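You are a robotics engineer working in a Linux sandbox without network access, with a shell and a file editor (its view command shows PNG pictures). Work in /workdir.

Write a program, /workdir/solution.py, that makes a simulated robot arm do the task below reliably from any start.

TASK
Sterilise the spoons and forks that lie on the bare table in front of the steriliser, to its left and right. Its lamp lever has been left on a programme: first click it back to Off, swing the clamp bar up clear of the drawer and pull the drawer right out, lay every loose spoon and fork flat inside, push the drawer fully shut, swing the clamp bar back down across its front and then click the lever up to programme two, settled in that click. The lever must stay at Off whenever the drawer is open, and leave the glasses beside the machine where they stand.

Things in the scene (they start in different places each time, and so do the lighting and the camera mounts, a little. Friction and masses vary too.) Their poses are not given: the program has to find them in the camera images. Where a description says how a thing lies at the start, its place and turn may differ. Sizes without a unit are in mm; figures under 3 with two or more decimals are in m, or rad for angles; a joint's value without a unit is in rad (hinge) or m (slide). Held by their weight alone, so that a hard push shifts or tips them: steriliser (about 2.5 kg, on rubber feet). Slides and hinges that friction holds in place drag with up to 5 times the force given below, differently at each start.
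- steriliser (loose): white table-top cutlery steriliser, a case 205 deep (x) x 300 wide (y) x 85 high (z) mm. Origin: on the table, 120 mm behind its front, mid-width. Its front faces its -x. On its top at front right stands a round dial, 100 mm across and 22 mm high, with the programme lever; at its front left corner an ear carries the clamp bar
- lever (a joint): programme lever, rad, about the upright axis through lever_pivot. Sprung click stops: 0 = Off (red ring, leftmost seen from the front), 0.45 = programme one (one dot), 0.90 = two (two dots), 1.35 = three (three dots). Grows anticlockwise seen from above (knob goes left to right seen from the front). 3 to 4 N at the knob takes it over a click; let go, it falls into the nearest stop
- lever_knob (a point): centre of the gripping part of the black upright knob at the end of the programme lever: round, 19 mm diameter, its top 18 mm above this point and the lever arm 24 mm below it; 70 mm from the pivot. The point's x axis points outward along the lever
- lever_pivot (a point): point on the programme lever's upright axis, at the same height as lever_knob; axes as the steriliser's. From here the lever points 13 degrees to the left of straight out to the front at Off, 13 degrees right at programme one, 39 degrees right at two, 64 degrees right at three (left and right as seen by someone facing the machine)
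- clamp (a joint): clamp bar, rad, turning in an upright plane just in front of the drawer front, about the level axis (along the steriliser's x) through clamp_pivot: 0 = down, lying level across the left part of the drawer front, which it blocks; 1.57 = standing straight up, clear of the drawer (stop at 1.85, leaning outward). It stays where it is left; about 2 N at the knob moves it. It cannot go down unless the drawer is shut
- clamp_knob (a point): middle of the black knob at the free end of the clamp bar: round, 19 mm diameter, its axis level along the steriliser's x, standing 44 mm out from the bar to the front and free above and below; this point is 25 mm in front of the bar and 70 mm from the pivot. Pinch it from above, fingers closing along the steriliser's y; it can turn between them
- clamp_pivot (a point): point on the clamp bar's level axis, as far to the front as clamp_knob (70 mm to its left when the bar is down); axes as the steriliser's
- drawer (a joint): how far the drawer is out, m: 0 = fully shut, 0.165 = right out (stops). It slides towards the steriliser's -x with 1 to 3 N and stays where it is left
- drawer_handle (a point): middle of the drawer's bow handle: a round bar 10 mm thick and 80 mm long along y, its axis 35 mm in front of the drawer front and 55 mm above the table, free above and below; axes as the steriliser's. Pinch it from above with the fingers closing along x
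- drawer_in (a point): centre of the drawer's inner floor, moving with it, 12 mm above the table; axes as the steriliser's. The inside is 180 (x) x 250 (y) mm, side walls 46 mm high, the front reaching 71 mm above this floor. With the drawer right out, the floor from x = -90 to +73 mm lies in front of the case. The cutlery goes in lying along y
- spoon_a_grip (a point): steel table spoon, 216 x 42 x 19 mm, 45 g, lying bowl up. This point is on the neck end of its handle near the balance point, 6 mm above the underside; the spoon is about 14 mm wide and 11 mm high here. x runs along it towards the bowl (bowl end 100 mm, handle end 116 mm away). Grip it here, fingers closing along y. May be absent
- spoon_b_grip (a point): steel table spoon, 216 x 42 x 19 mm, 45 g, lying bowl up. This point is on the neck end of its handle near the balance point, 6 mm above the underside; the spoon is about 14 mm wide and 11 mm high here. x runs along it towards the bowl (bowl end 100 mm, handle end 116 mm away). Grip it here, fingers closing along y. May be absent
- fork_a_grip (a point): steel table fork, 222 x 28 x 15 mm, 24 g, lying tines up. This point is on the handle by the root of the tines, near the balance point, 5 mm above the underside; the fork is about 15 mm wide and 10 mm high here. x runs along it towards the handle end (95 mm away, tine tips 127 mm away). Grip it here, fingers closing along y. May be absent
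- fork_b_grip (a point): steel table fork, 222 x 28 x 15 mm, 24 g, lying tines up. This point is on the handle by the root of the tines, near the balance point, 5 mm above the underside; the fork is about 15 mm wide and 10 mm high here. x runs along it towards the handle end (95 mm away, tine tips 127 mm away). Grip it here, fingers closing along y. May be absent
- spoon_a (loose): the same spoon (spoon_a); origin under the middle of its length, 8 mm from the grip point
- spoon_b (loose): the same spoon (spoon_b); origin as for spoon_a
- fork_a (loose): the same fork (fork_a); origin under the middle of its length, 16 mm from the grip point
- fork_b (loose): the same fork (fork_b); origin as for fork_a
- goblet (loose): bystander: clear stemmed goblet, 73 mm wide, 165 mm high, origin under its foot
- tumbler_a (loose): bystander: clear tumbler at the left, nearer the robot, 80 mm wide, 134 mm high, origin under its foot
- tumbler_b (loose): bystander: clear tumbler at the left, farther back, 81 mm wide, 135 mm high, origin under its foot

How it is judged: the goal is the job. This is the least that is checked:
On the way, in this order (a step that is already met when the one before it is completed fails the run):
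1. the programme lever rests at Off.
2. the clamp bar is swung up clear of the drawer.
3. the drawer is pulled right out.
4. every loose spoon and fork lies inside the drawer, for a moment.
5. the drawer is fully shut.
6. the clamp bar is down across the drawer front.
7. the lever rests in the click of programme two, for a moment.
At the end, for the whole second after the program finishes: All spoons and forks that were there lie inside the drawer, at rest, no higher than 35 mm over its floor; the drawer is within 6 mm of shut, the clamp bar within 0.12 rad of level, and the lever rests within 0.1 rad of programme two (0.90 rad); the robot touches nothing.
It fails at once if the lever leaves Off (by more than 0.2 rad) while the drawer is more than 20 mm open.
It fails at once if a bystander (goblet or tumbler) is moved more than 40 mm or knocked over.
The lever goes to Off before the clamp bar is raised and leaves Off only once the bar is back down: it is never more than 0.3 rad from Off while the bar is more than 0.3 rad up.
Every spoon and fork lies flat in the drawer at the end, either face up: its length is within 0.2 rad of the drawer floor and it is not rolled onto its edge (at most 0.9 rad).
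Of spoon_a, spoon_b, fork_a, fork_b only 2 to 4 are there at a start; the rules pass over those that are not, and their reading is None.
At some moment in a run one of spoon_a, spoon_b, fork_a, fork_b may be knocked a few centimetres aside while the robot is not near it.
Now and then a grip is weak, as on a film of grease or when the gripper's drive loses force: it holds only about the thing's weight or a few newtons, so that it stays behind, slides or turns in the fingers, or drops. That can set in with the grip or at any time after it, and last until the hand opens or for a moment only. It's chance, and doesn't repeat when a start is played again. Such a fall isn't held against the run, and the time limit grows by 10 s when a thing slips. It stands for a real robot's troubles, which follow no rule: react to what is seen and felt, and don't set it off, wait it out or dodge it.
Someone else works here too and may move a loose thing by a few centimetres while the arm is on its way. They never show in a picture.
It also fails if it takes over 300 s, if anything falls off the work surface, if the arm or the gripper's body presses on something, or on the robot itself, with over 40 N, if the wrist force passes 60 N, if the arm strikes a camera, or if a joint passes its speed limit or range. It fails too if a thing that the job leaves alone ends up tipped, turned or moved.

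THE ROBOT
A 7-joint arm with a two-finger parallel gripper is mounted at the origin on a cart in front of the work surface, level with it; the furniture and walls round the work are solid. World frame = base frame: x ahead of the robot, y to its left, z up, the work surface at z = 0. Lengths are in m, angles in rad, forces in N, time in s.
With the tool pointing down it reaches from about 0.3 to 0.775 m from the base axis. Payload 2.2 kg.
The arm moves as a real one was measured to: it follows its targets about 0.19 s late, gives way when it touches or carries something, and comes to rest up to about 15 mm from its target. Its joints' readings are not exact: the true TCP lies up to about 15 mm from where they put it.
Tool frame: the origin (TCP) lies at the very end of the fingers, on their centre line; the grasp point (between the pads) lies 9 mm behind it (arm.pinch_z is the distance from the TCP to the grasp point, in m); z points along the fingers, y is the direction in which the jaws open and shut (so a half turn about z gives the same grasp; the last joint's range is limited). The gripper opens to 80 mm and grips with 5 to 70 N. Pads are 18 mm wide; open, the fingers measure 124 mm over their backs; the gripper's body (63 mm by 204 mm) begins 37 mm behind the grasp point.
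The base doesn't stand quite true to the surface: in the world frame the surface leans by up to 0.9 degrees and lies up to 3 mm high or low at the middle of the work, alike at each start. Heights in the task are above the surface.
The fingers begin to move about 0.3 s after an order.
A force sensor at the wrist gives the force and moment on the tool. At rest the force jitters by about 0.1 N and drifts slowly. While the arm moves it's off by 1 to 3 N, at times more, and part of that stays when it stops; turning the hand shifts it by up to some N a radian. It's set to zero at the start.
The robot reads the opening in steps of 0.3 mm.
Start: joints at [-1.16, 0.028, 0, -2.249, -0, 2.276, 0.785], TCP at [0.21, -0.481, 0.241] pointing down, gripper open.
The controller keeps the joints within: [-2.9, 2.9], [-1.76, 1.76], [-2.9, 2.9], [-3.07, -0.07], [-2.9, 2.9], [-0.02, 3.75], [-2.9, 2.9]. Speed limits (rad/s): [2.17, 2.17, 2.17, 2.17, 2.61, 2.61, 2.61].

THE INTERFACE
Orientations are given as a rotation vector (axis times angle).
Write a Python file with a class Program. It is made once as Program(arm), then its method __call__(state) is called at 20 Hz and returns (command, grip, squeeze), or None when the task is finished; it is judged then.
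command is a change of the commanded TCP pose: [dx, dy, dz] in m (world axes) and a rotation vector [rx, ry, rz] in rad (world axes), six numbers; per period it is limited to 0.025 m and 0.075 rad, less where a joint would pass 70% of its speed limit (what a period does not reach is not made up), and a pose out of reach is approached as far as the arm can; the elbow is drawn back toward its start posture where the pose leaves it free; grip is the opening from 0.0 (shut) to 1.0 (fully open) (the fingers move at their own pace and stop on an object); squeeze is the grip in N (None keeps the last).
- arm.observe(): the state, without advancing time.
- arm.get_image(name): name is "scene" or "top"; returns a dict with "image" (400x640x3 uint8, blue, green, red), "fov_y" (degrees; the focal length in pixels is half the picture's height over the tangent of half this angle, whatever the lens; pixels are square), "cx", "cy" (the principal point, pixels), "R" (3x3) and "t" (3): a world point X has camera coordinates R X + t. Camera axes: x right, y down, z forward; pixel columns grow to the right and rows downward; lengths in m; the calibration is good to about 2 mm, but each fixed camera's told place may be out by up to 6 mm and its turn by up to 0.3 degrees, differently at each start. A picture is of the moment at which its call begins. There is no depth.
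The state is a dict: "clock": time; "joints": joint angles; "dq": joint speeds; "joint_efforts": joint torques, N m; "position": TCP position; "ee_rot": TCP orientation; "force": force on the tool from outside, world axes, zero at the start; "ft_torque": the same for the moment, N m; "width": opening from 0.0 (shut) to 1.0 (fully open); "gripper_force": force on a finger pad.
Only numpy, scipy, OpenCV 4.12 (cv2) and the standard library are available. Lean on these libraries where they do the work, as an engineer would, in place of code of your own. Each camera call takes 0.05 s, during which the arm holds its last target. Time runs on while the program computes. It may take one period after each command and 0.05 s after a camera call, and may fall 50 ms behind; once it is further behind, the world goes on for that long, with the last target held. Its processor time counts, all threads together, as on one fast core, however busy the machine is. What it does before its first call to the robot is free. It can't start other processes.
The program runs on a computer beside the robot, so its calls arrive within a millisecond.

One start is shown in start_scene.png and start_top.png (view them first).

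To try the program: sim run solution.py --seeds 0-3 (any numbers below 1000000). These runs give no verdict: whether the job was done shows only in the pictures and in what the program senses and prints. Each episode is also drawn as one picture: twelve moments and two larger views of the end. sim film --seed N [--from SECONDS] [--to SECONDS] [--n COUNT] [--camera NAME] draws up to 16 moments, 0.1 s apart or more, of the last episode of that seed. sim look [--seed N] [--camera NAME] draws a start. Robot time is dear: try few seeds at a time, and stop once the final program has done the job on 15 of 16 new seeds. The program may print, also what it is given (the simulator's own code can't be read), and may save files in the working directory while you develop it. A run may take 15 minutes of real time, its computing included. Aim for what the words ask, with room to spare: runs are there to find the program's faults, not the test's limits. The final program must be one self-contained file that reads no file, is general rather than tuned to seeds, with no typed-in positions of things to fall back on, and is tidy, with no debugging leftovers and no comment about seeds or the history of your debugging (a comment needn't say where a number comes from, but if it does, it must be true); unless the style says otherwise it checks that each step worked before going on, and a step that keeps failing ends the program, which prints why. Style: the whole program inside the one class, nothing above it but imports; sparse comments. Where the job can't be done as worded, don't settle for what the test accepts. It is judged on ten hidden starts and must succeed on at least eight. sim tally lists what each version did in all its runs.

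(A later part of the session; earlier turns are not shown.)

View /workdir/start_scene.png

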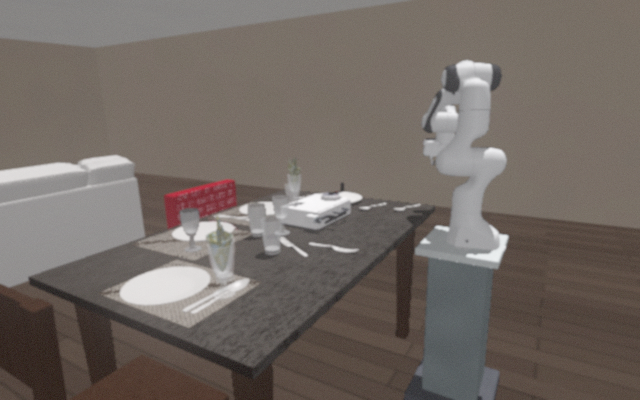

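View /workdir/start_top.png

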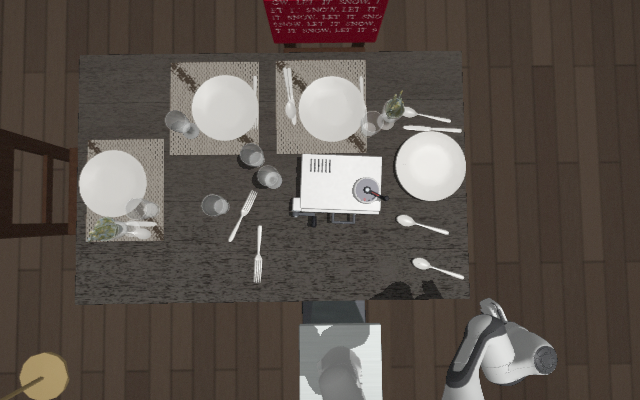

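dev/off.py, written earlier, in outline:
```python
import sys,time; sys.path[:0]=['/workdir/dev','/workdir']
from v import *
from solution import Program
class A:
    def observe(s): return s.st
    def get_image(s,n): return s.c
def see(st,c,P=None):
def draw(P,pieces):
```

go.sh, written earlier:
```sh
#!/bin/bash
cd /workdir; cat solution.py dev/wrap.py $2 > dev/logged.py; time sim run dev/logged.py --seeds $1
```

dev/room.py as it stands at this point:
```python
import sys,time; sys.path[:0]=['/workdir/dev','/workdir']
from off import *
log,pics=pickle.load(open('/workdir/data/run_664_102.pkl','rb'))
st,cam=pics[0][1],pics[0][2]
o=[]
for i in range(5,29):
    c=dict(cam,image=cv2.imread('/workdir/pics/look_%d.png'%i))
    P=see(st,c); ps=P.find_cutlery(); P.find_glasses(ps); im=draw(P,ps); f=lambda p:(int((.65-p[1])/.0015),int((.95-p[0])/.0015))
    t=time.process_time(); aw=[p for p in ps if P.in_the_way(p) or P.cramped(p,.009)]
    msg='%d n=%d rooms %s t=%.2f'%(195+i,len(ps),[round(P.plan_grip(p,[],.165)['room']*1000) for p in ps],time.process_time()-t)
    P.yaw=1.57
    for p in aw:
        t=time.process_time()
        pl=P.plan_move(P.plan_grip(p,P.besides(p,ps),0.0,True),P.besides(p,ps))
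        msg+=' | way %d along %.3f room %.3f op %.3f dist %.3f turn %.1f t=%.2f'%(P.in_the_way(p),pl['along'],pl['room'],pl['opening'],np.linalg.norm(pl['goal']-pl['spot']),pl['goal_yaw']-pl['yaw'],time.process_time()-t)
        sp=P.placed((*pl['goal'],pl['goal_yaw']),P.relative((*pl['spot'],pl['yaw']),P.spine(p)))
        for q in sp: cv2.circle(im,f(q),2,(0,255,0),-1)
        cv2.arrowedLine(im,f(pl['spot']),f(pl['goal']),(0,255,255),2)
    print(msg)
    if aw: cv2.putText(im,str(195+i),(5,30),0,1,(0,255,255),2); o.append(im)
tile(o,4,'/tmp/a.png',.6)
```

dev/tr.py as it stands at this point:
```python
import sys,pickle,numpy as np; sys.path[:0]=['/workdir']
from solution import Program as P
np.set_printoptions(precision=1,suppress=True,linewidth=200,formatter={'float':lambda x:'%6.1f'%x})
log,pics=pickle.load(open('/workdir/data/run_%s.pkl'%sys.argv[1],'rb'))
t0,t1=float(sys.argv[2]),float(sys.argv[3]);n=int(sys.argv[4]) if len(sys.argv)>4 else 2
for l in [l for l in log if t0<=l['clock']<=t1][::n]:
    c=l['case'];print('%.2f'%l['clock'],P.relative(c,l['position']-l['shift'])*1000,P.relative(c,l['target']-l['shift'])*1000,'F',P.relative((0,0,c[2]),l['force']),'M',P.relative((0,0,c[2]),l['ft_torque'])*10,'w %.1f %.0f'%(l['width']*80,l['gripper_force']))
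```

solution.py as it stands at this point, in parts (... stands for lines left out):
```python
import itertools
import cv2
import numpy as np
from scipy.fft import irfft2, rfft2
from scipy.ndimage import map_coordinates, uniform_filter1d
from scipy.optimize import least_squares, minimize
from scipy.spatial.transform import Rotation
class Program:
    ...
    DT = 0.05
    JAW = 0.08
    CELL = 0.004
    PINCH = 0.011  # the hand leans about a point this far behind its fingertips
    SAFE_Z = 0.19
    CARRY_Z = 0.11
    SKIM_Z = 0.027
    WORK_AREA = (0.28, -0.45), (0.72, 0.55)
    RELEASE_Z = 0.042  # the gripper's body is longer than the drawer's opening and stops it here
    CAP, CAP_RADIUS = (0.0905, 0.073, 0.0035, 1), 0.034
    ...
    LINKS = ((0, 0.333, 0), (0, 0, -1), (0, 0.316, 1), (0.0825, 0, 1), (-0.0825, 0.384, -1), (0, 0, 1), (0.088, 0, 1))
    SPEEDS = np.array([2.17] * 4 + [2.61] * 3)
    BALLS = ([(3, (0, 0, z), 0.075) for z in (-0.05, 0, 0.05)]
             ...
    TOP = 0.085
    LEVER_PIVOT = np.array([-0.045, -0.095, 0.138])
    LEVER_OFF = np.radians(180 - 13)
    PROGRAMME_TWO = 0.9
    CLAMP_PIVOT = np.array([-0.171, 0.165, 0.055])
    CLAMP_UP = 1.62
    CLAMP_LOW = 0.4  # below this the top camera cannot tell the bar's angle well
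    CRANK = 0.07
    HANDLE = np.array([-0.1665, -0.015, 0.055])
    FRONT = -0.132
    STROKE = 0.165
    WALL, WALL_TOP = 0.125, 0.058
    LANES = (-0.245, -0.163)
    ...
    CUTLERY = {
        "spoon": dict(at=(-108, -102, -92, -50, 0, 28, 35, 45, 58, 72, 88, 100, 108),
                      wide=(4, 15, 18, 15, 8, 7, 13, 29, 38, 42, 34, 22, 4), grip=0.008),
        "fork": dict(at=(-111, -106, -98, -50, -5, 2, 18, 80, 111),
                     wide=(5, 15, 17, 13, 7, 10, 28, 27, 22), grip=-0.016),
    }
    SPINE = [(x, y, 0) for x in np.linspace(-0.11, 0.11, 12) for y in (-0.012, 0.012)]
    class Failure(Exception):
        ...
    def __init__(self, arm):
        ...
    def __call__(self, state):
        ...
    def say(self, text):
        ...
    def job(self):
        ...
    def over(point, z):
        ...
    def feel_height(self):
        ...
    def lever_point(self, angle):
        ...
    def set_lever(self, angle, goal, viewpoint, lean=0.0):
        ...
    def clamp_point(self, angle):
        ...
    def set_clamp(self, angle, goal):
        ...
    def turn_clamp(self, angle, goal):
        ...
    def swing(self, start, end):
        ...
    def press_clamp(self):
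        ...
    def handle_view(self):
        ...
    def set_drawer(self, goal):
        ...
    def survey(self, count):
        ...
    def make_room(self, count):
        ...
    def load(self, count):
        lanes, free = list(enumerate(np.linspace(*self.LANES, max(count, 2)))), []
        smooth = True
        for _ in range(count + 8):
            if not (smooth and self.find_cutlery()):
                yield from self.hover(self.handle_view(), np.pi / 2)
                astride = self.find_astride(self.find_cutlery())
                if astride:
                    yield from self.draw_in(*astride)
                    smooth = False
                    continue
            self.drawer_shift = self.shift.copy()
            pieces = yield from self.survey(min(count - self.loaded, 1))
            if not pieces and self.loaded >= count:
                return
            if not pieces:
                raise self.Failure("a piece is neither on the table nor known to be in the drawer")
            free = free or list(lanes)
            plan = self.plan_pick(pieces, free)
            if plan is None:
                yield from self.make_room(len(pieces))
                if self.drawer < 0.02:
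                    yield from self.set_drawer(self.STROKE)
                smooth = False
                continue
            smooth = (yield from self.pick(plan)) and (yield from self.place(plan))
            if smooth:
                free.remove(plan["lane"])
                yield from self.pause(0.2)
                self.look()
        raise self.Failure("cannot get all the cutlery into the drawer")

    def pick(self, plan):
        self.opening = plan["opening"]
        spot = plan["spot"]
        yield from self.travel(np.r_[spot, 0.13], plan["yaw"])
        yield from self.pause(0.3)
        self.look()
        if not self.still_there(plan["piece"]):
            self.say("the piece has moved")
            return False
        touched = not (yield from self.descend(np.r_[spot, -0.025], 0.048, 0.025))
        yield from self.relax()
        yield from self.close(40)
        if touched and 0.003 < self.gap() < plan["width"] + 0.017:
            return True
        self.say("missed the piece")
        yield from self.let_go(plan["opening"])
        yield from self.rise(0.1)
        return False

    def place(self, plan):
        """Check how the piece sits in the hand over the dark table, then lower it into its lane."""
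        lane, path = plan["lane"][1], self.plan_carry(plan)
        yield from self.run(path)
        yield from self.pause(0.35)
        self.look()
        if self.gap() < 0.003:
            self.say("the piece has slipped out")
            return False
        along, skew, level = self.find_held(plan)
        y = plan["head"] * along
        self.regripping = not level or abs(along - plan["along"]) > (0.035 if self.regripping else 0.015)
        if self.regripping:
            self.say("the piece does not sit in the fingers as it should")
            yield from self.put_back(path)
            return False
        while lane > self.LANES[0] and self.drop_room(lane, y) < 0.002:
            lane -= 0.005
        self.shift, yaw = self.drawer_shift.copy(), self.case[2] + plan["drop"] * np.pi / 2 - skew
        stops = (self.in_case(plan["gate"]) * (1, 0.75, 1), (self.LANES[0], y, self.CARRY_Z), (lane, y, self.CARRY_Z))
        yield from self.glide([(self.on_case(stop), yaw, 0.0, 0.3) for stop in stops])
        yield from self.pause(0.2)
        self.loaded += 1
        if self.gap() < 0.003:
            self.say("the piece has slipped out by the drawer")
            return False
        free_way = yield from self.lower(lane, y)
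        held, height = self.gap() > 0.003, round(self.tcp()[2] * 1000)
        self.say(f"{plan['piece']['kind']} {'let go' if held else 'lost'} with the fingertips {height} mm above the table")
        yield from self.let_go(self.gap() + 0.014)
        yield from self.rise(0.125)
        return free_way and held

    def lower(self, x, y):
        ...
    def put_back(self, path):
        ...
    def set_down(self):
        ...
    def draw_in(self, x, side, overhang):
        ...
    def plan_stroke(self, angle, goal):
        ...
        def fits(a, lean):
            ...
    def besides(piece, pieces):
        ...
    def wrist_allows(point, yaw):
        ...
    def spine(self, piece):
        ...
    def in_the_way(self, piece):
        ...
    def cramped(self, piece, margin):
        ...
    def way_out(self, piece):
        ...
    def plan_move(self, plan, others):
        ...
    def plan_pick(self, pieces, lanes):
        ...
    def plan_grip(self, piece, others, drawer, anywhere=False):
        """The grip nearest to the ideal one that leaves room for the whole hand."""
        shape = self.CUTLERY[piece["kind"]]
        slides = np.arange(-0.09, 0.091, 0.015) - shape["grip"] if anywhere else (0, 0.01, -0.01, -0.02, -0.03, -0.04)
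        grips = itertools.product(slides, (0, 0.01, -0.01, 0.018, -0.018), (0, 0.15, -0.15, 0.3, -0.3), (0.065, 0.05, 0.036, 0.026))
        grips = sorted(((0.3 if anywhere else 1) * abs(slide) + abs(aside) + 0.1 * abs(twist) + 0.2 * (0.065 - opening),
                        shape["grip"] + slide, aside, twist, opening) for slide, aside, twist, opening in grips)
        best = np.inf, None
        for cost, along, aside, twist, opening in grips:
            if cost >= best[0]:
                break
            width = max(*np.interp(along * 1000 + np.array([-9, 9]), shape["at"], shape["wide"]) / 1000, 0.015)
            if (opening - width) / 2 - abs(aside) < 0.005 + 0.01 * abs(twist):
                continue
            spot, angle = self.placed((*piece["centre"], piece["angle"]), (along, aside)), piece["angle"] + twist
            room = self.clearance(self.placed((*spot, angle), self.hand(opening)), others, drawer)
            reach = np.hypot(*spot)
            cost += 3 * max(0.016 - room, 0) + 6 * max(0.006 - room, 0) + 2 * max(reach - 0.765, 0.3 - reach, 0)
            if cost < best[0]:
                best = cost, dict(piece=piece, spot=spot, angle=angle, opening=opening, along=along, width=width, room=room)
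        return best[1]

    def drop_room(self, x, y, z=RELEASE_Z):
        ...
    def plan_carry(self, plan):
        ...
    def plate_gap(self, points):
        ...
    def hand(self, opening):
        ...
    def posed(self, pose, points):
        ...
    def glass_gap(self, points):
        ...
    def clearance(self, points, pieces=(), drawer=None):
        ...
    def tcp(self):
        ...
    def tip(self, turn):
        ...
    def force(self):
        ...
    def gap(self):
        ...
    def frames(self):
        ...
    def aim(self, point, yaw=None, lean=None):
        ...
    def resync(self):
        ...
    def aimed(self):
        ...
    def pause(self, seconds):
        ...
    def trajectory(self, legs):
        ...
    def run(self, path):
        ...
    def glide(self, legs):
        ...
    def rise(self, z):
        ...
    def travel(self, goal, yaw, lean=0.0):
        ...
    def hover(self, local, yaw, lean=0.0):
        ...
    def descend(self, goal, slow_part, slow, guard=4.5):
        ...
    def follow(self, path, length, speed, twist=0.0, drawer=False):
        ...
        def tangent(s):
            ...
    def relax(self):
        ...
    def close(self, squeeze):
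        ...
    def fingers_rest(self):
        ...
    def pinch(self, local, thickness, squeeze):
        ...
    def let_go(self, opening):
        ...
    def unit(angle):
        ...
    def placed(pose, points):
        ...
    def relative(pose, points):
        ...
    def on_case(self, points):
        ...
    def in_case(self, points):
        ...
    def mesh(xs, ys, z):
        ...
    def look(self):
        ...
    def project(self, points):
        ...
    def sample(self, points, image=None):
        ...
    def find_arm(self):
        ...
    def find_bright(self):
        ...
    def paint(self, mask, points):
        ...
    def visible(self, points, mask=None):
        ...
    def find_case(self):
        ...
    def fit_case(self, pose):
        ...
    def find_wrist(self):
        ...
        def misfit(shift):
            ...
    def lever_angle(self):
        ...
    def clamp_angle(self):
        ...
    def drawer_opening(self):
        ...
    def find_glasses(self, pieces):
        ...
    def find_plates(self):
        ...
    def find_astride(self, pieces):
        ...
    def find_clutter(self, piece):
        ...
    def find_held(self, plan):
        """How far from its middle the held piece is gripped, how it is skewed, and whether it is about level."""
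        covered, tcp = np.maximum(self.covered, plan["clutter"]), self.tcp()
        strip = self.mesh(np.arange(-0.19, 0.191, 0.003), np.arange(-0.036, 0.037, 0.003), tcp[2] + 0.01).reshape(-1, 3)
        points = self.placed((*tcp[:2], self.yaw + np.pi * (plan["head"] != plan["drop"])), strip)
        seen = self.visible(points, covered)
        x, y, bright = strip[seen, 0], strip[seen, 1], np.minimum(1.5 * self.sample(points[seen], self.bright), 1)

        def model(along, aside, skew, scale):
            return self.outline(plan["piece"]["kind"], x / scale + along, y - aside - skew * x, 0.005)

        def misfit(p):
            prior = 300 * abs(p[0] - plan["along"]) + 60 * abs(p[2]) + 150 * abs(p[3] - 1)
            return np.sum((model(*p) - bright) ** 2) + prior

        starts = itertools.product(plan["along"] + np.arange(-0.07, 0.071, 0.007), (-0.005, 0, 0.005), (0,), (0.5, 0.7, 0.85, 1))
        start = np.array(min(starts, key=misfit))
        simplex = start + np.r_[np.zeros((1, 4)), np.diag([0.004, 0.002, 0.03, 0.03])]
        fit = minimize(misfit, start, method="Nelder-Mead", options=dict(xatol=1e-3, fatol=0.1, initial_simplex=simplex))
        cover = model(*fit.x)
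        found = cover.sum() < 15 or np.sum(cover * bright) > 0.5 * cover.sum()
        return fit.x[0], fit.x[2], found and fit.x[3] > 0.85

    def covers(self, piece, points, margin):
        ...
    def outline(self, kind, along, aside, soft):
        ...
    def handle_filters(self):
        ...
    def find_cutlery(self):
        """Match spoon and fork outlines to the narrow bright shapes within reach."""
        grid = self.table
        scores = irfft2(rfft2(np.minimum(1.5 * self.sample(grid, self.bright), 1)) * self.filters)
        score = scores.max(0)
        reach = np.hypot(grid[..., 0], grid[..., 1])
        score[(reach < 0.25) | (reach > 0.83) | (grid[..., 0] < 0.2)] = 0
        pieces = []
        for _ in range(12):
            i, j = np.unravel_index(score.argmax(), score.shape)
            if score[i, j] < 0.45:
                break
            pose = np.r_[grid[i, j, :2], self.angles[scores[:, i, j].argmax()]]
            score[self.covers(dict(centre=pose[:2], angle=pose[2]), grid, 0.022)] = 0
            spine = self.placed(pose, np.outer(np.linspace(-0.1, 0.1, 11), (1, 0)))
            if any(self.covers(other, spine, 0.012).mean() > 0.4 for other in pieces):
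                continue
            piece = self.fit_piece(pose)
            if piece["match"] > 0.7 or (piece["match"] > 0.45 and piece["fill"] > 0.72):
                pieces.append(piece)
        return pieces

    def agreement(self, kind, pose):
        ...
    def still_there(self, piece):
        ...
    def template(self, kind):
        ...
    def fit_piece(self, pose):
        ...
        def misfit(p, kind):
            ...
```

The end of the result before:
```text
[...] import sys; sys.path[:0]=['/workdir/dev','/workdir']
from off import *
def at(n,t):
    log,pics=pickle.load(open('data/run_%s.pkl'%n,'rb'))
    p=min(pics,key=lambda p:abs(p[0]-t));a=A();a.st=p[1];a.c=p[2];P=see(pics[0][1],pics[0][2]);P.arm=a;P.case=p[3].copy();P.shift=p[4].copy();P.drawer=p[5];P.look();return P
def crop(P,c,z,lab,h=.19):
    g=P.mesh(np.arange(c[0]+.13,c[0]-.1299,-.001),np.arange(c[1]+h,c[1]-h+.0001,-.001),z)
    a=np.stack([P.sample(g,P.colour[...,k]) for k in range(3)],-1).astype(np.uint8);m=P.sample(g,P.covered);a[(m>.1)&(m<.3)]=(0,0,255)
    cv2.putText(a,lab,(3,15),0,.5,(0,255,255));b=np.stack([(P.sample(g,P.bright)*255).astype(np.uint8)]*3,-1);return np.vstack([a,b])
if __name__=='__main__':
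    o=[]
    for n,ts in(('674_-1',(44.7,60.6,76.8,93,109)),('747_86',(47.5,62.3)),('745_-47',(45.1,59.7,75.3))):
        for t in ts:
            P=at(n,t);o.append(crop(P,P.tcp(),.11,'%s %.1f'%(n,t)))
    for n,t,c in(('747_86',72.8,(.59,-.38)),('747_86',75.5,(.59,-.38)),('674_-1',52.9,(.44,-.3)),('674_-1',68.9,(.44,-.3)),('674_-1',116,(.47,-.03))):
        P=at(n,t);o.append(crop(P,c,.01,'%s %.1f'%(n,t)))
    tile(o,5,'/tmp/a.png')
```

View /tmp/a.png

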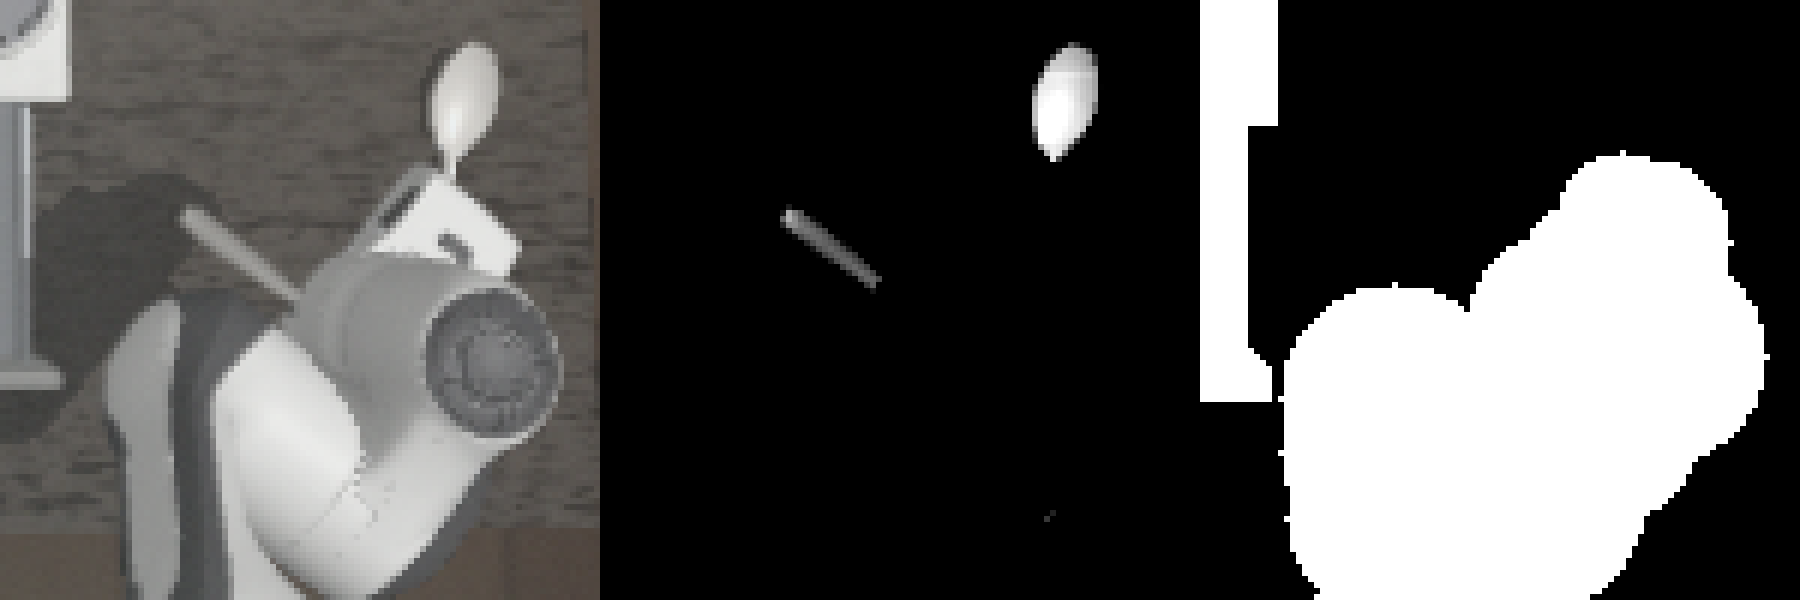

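```bash
cd /workdir && python3 - <<'E'
s=open('solution.py').read()
def rep(old,new):
    global s
    assert s.count(old)==1,(s.count(old),old)
    s=s.replace(old,new)
rep('''            width = max(*np.interp(along * 1000 + np.array([-9, 9]), shape["at"], shape["wide"]) / 1000, 0.015)
            if (opening - width) / 2 - abs(aside) < 0.005 + 0.01 * abs(twist):
                continue
''','''            widths = np.interp(along * 1000 + np.array([-12, 0, 12]), shape["at"], shape["wide"]) / 1000
            width, flared = max(widths.max(), 0.015), widths.max() > 0.019 and np.ptp(widths) > 0.007
            if flared or (opening - width) / 2 - abs(aside) < 0.005 + 0.01 * abs(twist):
                continue
''')
rep('''            cost += 3 * max(0.016 - room, 0) + 6 * max(0.006 - room, 0) + 2 * max(reach - 0.765, 0.3 - reach, 0)
''','''            cost += 3 * max(0.016 - room, 0) + 6 * max(0.006 - room, 0) + 2 * max(reach - 0.765, 0.3 - reach, 0)
            cost += 0.6 * (width - 0.015)
''')
rep('''        yield from self.close(40)
''','''        yield from self.close(40 if plan["width"] < 0.02 else 12)  # a thin rim, squeezed hard, can wedge in a finger
''')
rep('''        y = plan["head"] * along
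        self.regripping = not level or abs(along - plan["along"]) > (0.035 if self.regripping else 0.015)
        if self.regripping:
            self.say("the piece does not sit in the fingers as it should")
            yield from self.put_back(path)
            return False
''','''        self.regripping = not self.regripping and (not level or abs(along - plan["along"]) > 0.015)
        if self.regripping:
            self.say("the piece does not sit in the fingers as it should")
            yield from self.put_back(path)
            return False
        if not level:
            self.say("no better view after a fresh grip; going by where the piece was picked")
            along, skew = plan["along"], 0.0
        y = plan["head"] * along
''')
rep('''np.minimum(1.5 * self.sample(points[seen], self.bright), 1)

        def model''','''np.minimum(3.2 * self.sample(points[seen], self.bright), 1)

        def model''')
open('solution.py','w').write(s)
E
cat > dev/held.py <<'E'
import sys,glob; sys.path[:0]=['/workdir/dev','/workdir']
from off import *
import solution,re
src=open('/workdir/solution.py').read(); ns={}; exec(src.replace('3.2 * self.sample','1.5 * self.sample'),ns); Old=ns['Program']
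from scipy.spatial.transform import Rotation as Ro
for n in '651_-27 728_101 667_30 654_19 664_102 639_-6 674_61 724_-26'.split():
    log,pics=pickle.load(open('data/run_%s.pkl'%n,'rb'))
    P=see(pics[0][1],pics[0][2]); k=0
    for p in pics:
        st=p[1]
        if not(p[5]>.1 and .003<st['width']*.08<.016 and st['gripper_force']>20) or k>3: continue
        k+=1
        P.case=p[3].copy();P.shift=p[4].copy();P.drawer=p[5];see(st,p[2],P);P.yaw=Ro.from_rotvec(st['ee_rot']).as_euler('xyz')[2]
        out=[]
        kind='spoon' if st['width']*80<7.0 else 'fork'
        for kind in ('spoon','fork'):
          for head in (1,-1):
            plan=dict(clutter=0*P.grey,head=head,drop=1,along=P.CUTLERY[kind]['grip'],piece=dict(kind=kind))
            a=P.find_held(plan); b=Old.find_held(P,plan)
            out.append('%s%+d %+3.0f/%+3.0f %d/%d'%(kind[0],head,(a[0]-plan['along'])*1e3,(b[0]-plan['along'])*1e3,a[2],b[2]))
        print(n,'%.1f'%p[0],' | '.join(out))
E
python3 dev/held.py; python3 dev/room.py | grep way | cut -c1-150
```

```text
651_-27 62.7 s+1 +34/+61 0/0 | s-1 -20/-21 1/0 | f+1 +36/+91 0/0 | f-1  +0/ -1 1/0
651_-27 79.1 s+1 +57/+65 0/0 | s-1 -19/-20 1/0 | f+1 +34/+95 0/0 | f-1  +0/ +0 1/0
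651_-27 95.4 s+1  +1/+65 0/0 | s-1 -17/-18 1/0 | f+1 +33/+95 0/0 | f-1  +2/ +1 1/0
651_-27 111.6 s+1 +57/+64 0/0 | s-1 -18/-18 1/0 | f+1 +34/+94 0/0 | f-1  +2/ +0 1/0
728_101 61.3 s+1 -20/-21 1/1 | s-1  +9/+31 1/0 | f+1  +0/ -0 1/1 | f-1 +35/+36 1/1
728_101 77.3 s+1 -20/-21 1/1 | s-1 +10/+36 1/0 | f+1  +0/ -0 1/1 | f-1 +36/+36 1/1
728_101 95.3 s+1 -26/-25 1/1 | s-1 +11/ +9 1/1 | f+1  +3/ +4 1/1 | f-1 +31/+29 1/1
728_101 112.5 s+1 -26/-24 1/1 | s-1 +10/ +8 1/1 | f+1  +4/ +5 1/1 | f-1 +30/+28 1/1
667_30 59.5 s+1  +2/ +2 1/1 | s-1 -18/-20 1/1 | f+1 +31/+33 1/1 | f-1  +1/ +0 1/1
667_30 74.3 s+1  +0/ +0 1/1 | s-1 -17/-18 1/1 | f+1 +30/+31 1/1 | f-1  +1/ +1 1/1
667_30 90.4 s+1  +4/ +3 1/1 | s-1 -18/+39 0/0 | f+1 +24/+22 1/1 | f-1 +12/+15 1/0
654_19 70.3 s+1 -13/-13 1/1 | s-1  -3/ -4 1/1 | f+1  +7/ +7 1/1 | f-1 +27/+27 1/1
664_102 46.1 s+1 +28/+25 1/1 | s-1  -5/-10 1/1 | f+1 +45/+43 1/1 | f-1 -19/-18 1/1
664_102 63.4 s+1 -11/-29 1/1 | s-1 +20/+17 1/1 | f+1  -8/ -7 1/1 | f-1 +40/+37 1/1
639_-6 45.2 s+1  +1/ +1 1/1 | s-1 -16/-18 1/1 | f+1 +30/+31 1/1 | f-1  +3/ +1 1/1
639_-6 56.5 s+1  +2/ +1 1/1 | s-1 -16/-16 1/1 | f+1 +29/+30 1/1 | f-1  +4/ +2 1/1
639_-6 73.1 s+1  +1/ +0 1/1 | s-1 -17/-16 1/1 | f+1 +21/+21 1/1 | f-1 +13/+14 1/1
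674_61 45.5 s+1 +11/ +8 1/1 | s-1 -22/-23 1/1 | f+1 +31/+28 1/1 | f-1  +1/ +3 1/1
674_61 56.1 s+1 +11/ +8 1/1 | s-1  -9/-21 1/1 | f+1 +29/+28 1/1 | f-1  +1/ +1 1/1
674_61 70.0 s+1  +1/ +1 1/1 | s-1 -17/-18 1/1 | f+1 +32/+33 1/1 | f-1  +1/ +1 1/1
674_61 83.1 s+1 -15/-15 1/1 | s-1  -1/ -1 1/1 | f+1  +4/ +4 1/1 | f-1 +28/+28 1/1
724_-26 56.1 s+1 -12/ -6 1/1 | s-1  -0/ -0 1/1 | f+1 +13/+15 1/1 | f-1 +19/+19 1/1
724_-26 71.8 s+1 -28/-26 1/1 | s-1 +14/+15 1/1 | f+1  -5/ -3 1/1 | f-1 +38/+38 1/1
724_-26 92.7 s+1 -24/-24 1/1 | s-1 +14/+16 1/0 | f+1  -5/ -3 1/1 | f-1 +38/+39 1/1
204 n=4 rooms [32, -7, 119, 18] t=0.33 | way 1 along -0.045 room 0.018 op 0.065 dist 0.246 turn -0.8 t=1.09
206 n=3 rooms [141, 50, -12] t=0.16 | way 1 along -0.030 room 0.016 op 0.065 dist 0.217 turn 0.4 t=0.56
208 n=4 rooms [41, 32, 82, 122] t=0.02 | way 1 along -0.015 room 0.037 op 0.065 dist 0.030 turn 0.0 t=0.08
211 n=2 rooms [13, 122] t=0.02 | way 1 along 0.015 room 0.018 op 0.065 dist 0.101 turn -0.4 t=0.34
212 n=3 rooms [6, 65, 73] t=0.58 | way 0 along 0.030 room 0.018 op 0.065 dist 0.072 turn 0.0 t=0.25
215 n=3 rooms [11, 63, 46] t=0.32 | way 1 along -0.015 room 0.040 op 0.065 dist 0.148 turn -0.8 t=1.62
221 n=3 rooms [111, -12, 124] t=0.64 | way 0 along -0.045 room 0.021 op 0.050 dist 0.137 turn -0.8 t=0.83
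222 n=4 rooms [7, 42, 19, 18] t=0.75 | way 0 along -0.015 room 0.039 op 0.065 dist 0.039 turn -0.4 t=0.16
223 n=3 rooms [82, 96, 15] t=0.02 | way 1 along 0.015 room 0.021 op 0.065 dist 0.054 turn 0.4 t=0.17
```

```bash
cd /workdir && python3 - <<'E'
s=open('solution.py').read()
def rep(old,new):
    global s
    assert s.count(old)==1,(s.count(old),old)
    s=s.replace(old,new)
rep('''        smooth = True
''','''        smooth, looked_under = True, False
''')
rep('''            if not pieces:
                raise self.Failure("a piece is neither on the table nor known to be in the drawer")
''','''            if not pieces and looked_under:
                raise self.Failure("a piece is neither on the table nor known to be in the drawer")
            if not pieces:
                self.say("a piece is missing; looking under the drawer")
                looked_under = True
                yield from self.set_drawer(0.0)
''')
rep('''self.make_room(len(pieces))''','''self.make_room(max(len(pieces), 1))''')
open('solution.py','w').write(s)
E
sed -n '/def load/,/def pick/p' solution.py; dev/go.sh 102,206,212,215
```

```text
    def load(self, count):
        lanes, free = list(enumerate(np.linspace(*self.LANES, max(count, 2)))), []
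        smooth, looked_under = True, False
        for _ in range(count + 8):
            if not (smooth and self.find_cutlery()):
                yield from self.hover(self.handle_view(), np.pi / 2)
                astride = self.find_astride(self.find_cutlery())
                if astride:
                    yield from self.draw_in(*astride)
                    smooth = False
                    continue
            self.drawer_shift = self.shift.copy()
            pieces = yield from self.survey(min(count - self.loaded, 1))
            if not pieces and self.loaded >= count:
                return
            if not pieces and looked_under:
                raise self.Failure("a piece is neither on the table nor known to be in the drawer")
            if not pieces:
                self.say("a piece is missing; looking under the drawer")
                looked_under = True
                yield from self.set_drawer(0.0)
            free = free or list(lanes)
            plan = self.plan_pick(pieces, free)
            if plan is None:
                yield from self.make_room(max(len(pieces), 1))
                if self.drawer < 0.02:
                    yield from self.set_drawer(self.STROKE)
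                smooth = False
                continue
            smooth = (yield from self.pick(plan)) and (yield from self.place(plan))
            if smooth:
                free.remove(plan["lane"])
                yield from self.pause(0.2)
                self.look()
        raise self.Failure("cannot get all the cutlery into the drawer")

    def pick(self, plan):
seed 102: ran (124.55 s, 1.7 s of it while the program computed)
  peaks (forces smoothed over 0.04 s; joint_speed as a share of its limit): {'wrist_N': 18.12, 'joint_speed': 0.61}; upsets: ['spoon_b knocked at 12.0 s', 'spoon_a was moved 26 mm at 67.6 s']
  printed:
    [  0.0 s] lever at 0.90 rad, 2 pieces on the table
    [ 13.6 s] lever at 0.04 rad
    [ 29.8 s] clamp bar at 1.56 rad
    [ 29.8 s] moving a spoon to open table
    [ 50.9 s] drawer 166 mm out
    [ 64.0 s] spoon let go with the fingertips 43 mm above the table
    [ 68.7 s] the piece has moved
    [ 84.5 s] spoon let go with the fingertips 42 mm above the table
    [ 94.5 s] drawer 1 mm out
    [114.0 s] clamp knob felt 0 mm above level
    [123.2 s] lever at 0.90 rad
    [123.2 s] done; the steriliser has moved 1 mm
    log 654_19 wall 562 looks 21 33
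seed 206: ran (140.09 s, 1.99 s of it while the program computed)
  peaks (forces smoothed over 0.04 s; joint_speed as a share of its limit): {'wrist_N': 17.17, 'joint_speed': 0.61}; upsets: ['steriliser was moved 22 mm at 2.8 s', 'fork_a knocked at 70.0 s']
  printed:
    [  0.0 s] lever at 0.90 rad, 3 pieces on the table
    [ 15.0 s] lever at -0.03 rad
    [ 31.0 s] clamp bar at 1.58 rad
    [ 31.0 s] moving a spoon to open table
    [ 54.0 s] drawer 164 mm out
    [ 67.0 s] fork let go with the fingertips 43 mm above the table
    [ 82.2 s] spoon let go with the fingertips 42 mm above the table
    [ 97.7 s] fork let go with the fingertips 43 mm above the table
    [108.4 s] drawer -1 mm out
    [129.6 s] clamp knob felt 0 mm above level
    [138.7 s] lever at 0.89 rad
    [138.7 s] done; the steriliser has moved 22 mm
    log 651_-27 wall 688 looks 23 67
seed 212: ran (137.27 s, 2.22 s of it while the program computed)
  peaks (forces smoothed over 0.04 s; joint_speed as a share of its limit): {'wrist_N': 17.82, 'joint_speed': 0.64}
  printed:
    [  0.0 s] lever at 0.43 rad, 3 pieces on the table
    [ 13.5 s] lever at -0.02 rad
    [ 29.4 s] clamp bar at 1.60 rad
    [ 29.4 s] moving a fork to open table
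    [ 49.0 s] drawer 164 mm out
    [ 61.2 s] fork let go with the fingertips 42 mm above the table
    [ 77.2 s] spoon let go with the fingertips 43 mm above the table
    [ 93.9 s] spoon let go with the fingertips 43 mm above the table
    [106.7 s] drawer 0 mm out
    [126.8 s] clamp knob felt 0 mm above level
    [135.9 s] lever at 0.88 rad
    [135.9 s] done; the steriliser has moved 1 mm
    log 673_8 wall 662 looks 22 71
seed 215: ran (144.17 s, 1.97 s of it while the program computed)
  peaks (forces smoothed over 0.04 s; joint_speed as a share of its limit): {'wrist_N': 19.6, 'joint_speed': 0.65}; upsets: ['steriliser was moved 25 mm at 2.3 s', 'spoon_b knocked at 59.1 s']
  printed:
    [  0.0 s] lever at 0.87 rad, 3 pieces on the table
    [ 14.9 s] lever at -0.03 rad
    [ 31.3 s] clamp bar at 1.56 rad
    [ 31.3 s] moving a fork to open table
    [ 53.7 s] drawer 164 mm out
    [ 67.6 s] fork let go with the fingertips 44 mm above the table
    [ 84.4 s] fork let go with the fingertips 43 mm above the table
    [103.5 s] spoon let go with the fingertips 43 mm above the table
    [114.2 s] drawer 2 mm out
    [133.8 s] clamp knob felt -1 mm above level
    [142.8 s] lever at 0.87 rad
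    [142.8 s] done; the steriliser has moved 25 mm
    log 757_-26 wall 633 looks 23 36
seed 102 drawn, picture: /workdir/pics/film_50_102.png
seed 206 drawn, picture: /workdir/pics/film_50_206.png
seed 212 drawn, picture: /workdir/pics/film_50_212.png
seed 215 drawn, picture: /workdir/pics/film_50_215.png
4 run

real	11m55.061s
user	0m0.095s
sys	0m0.022s
```

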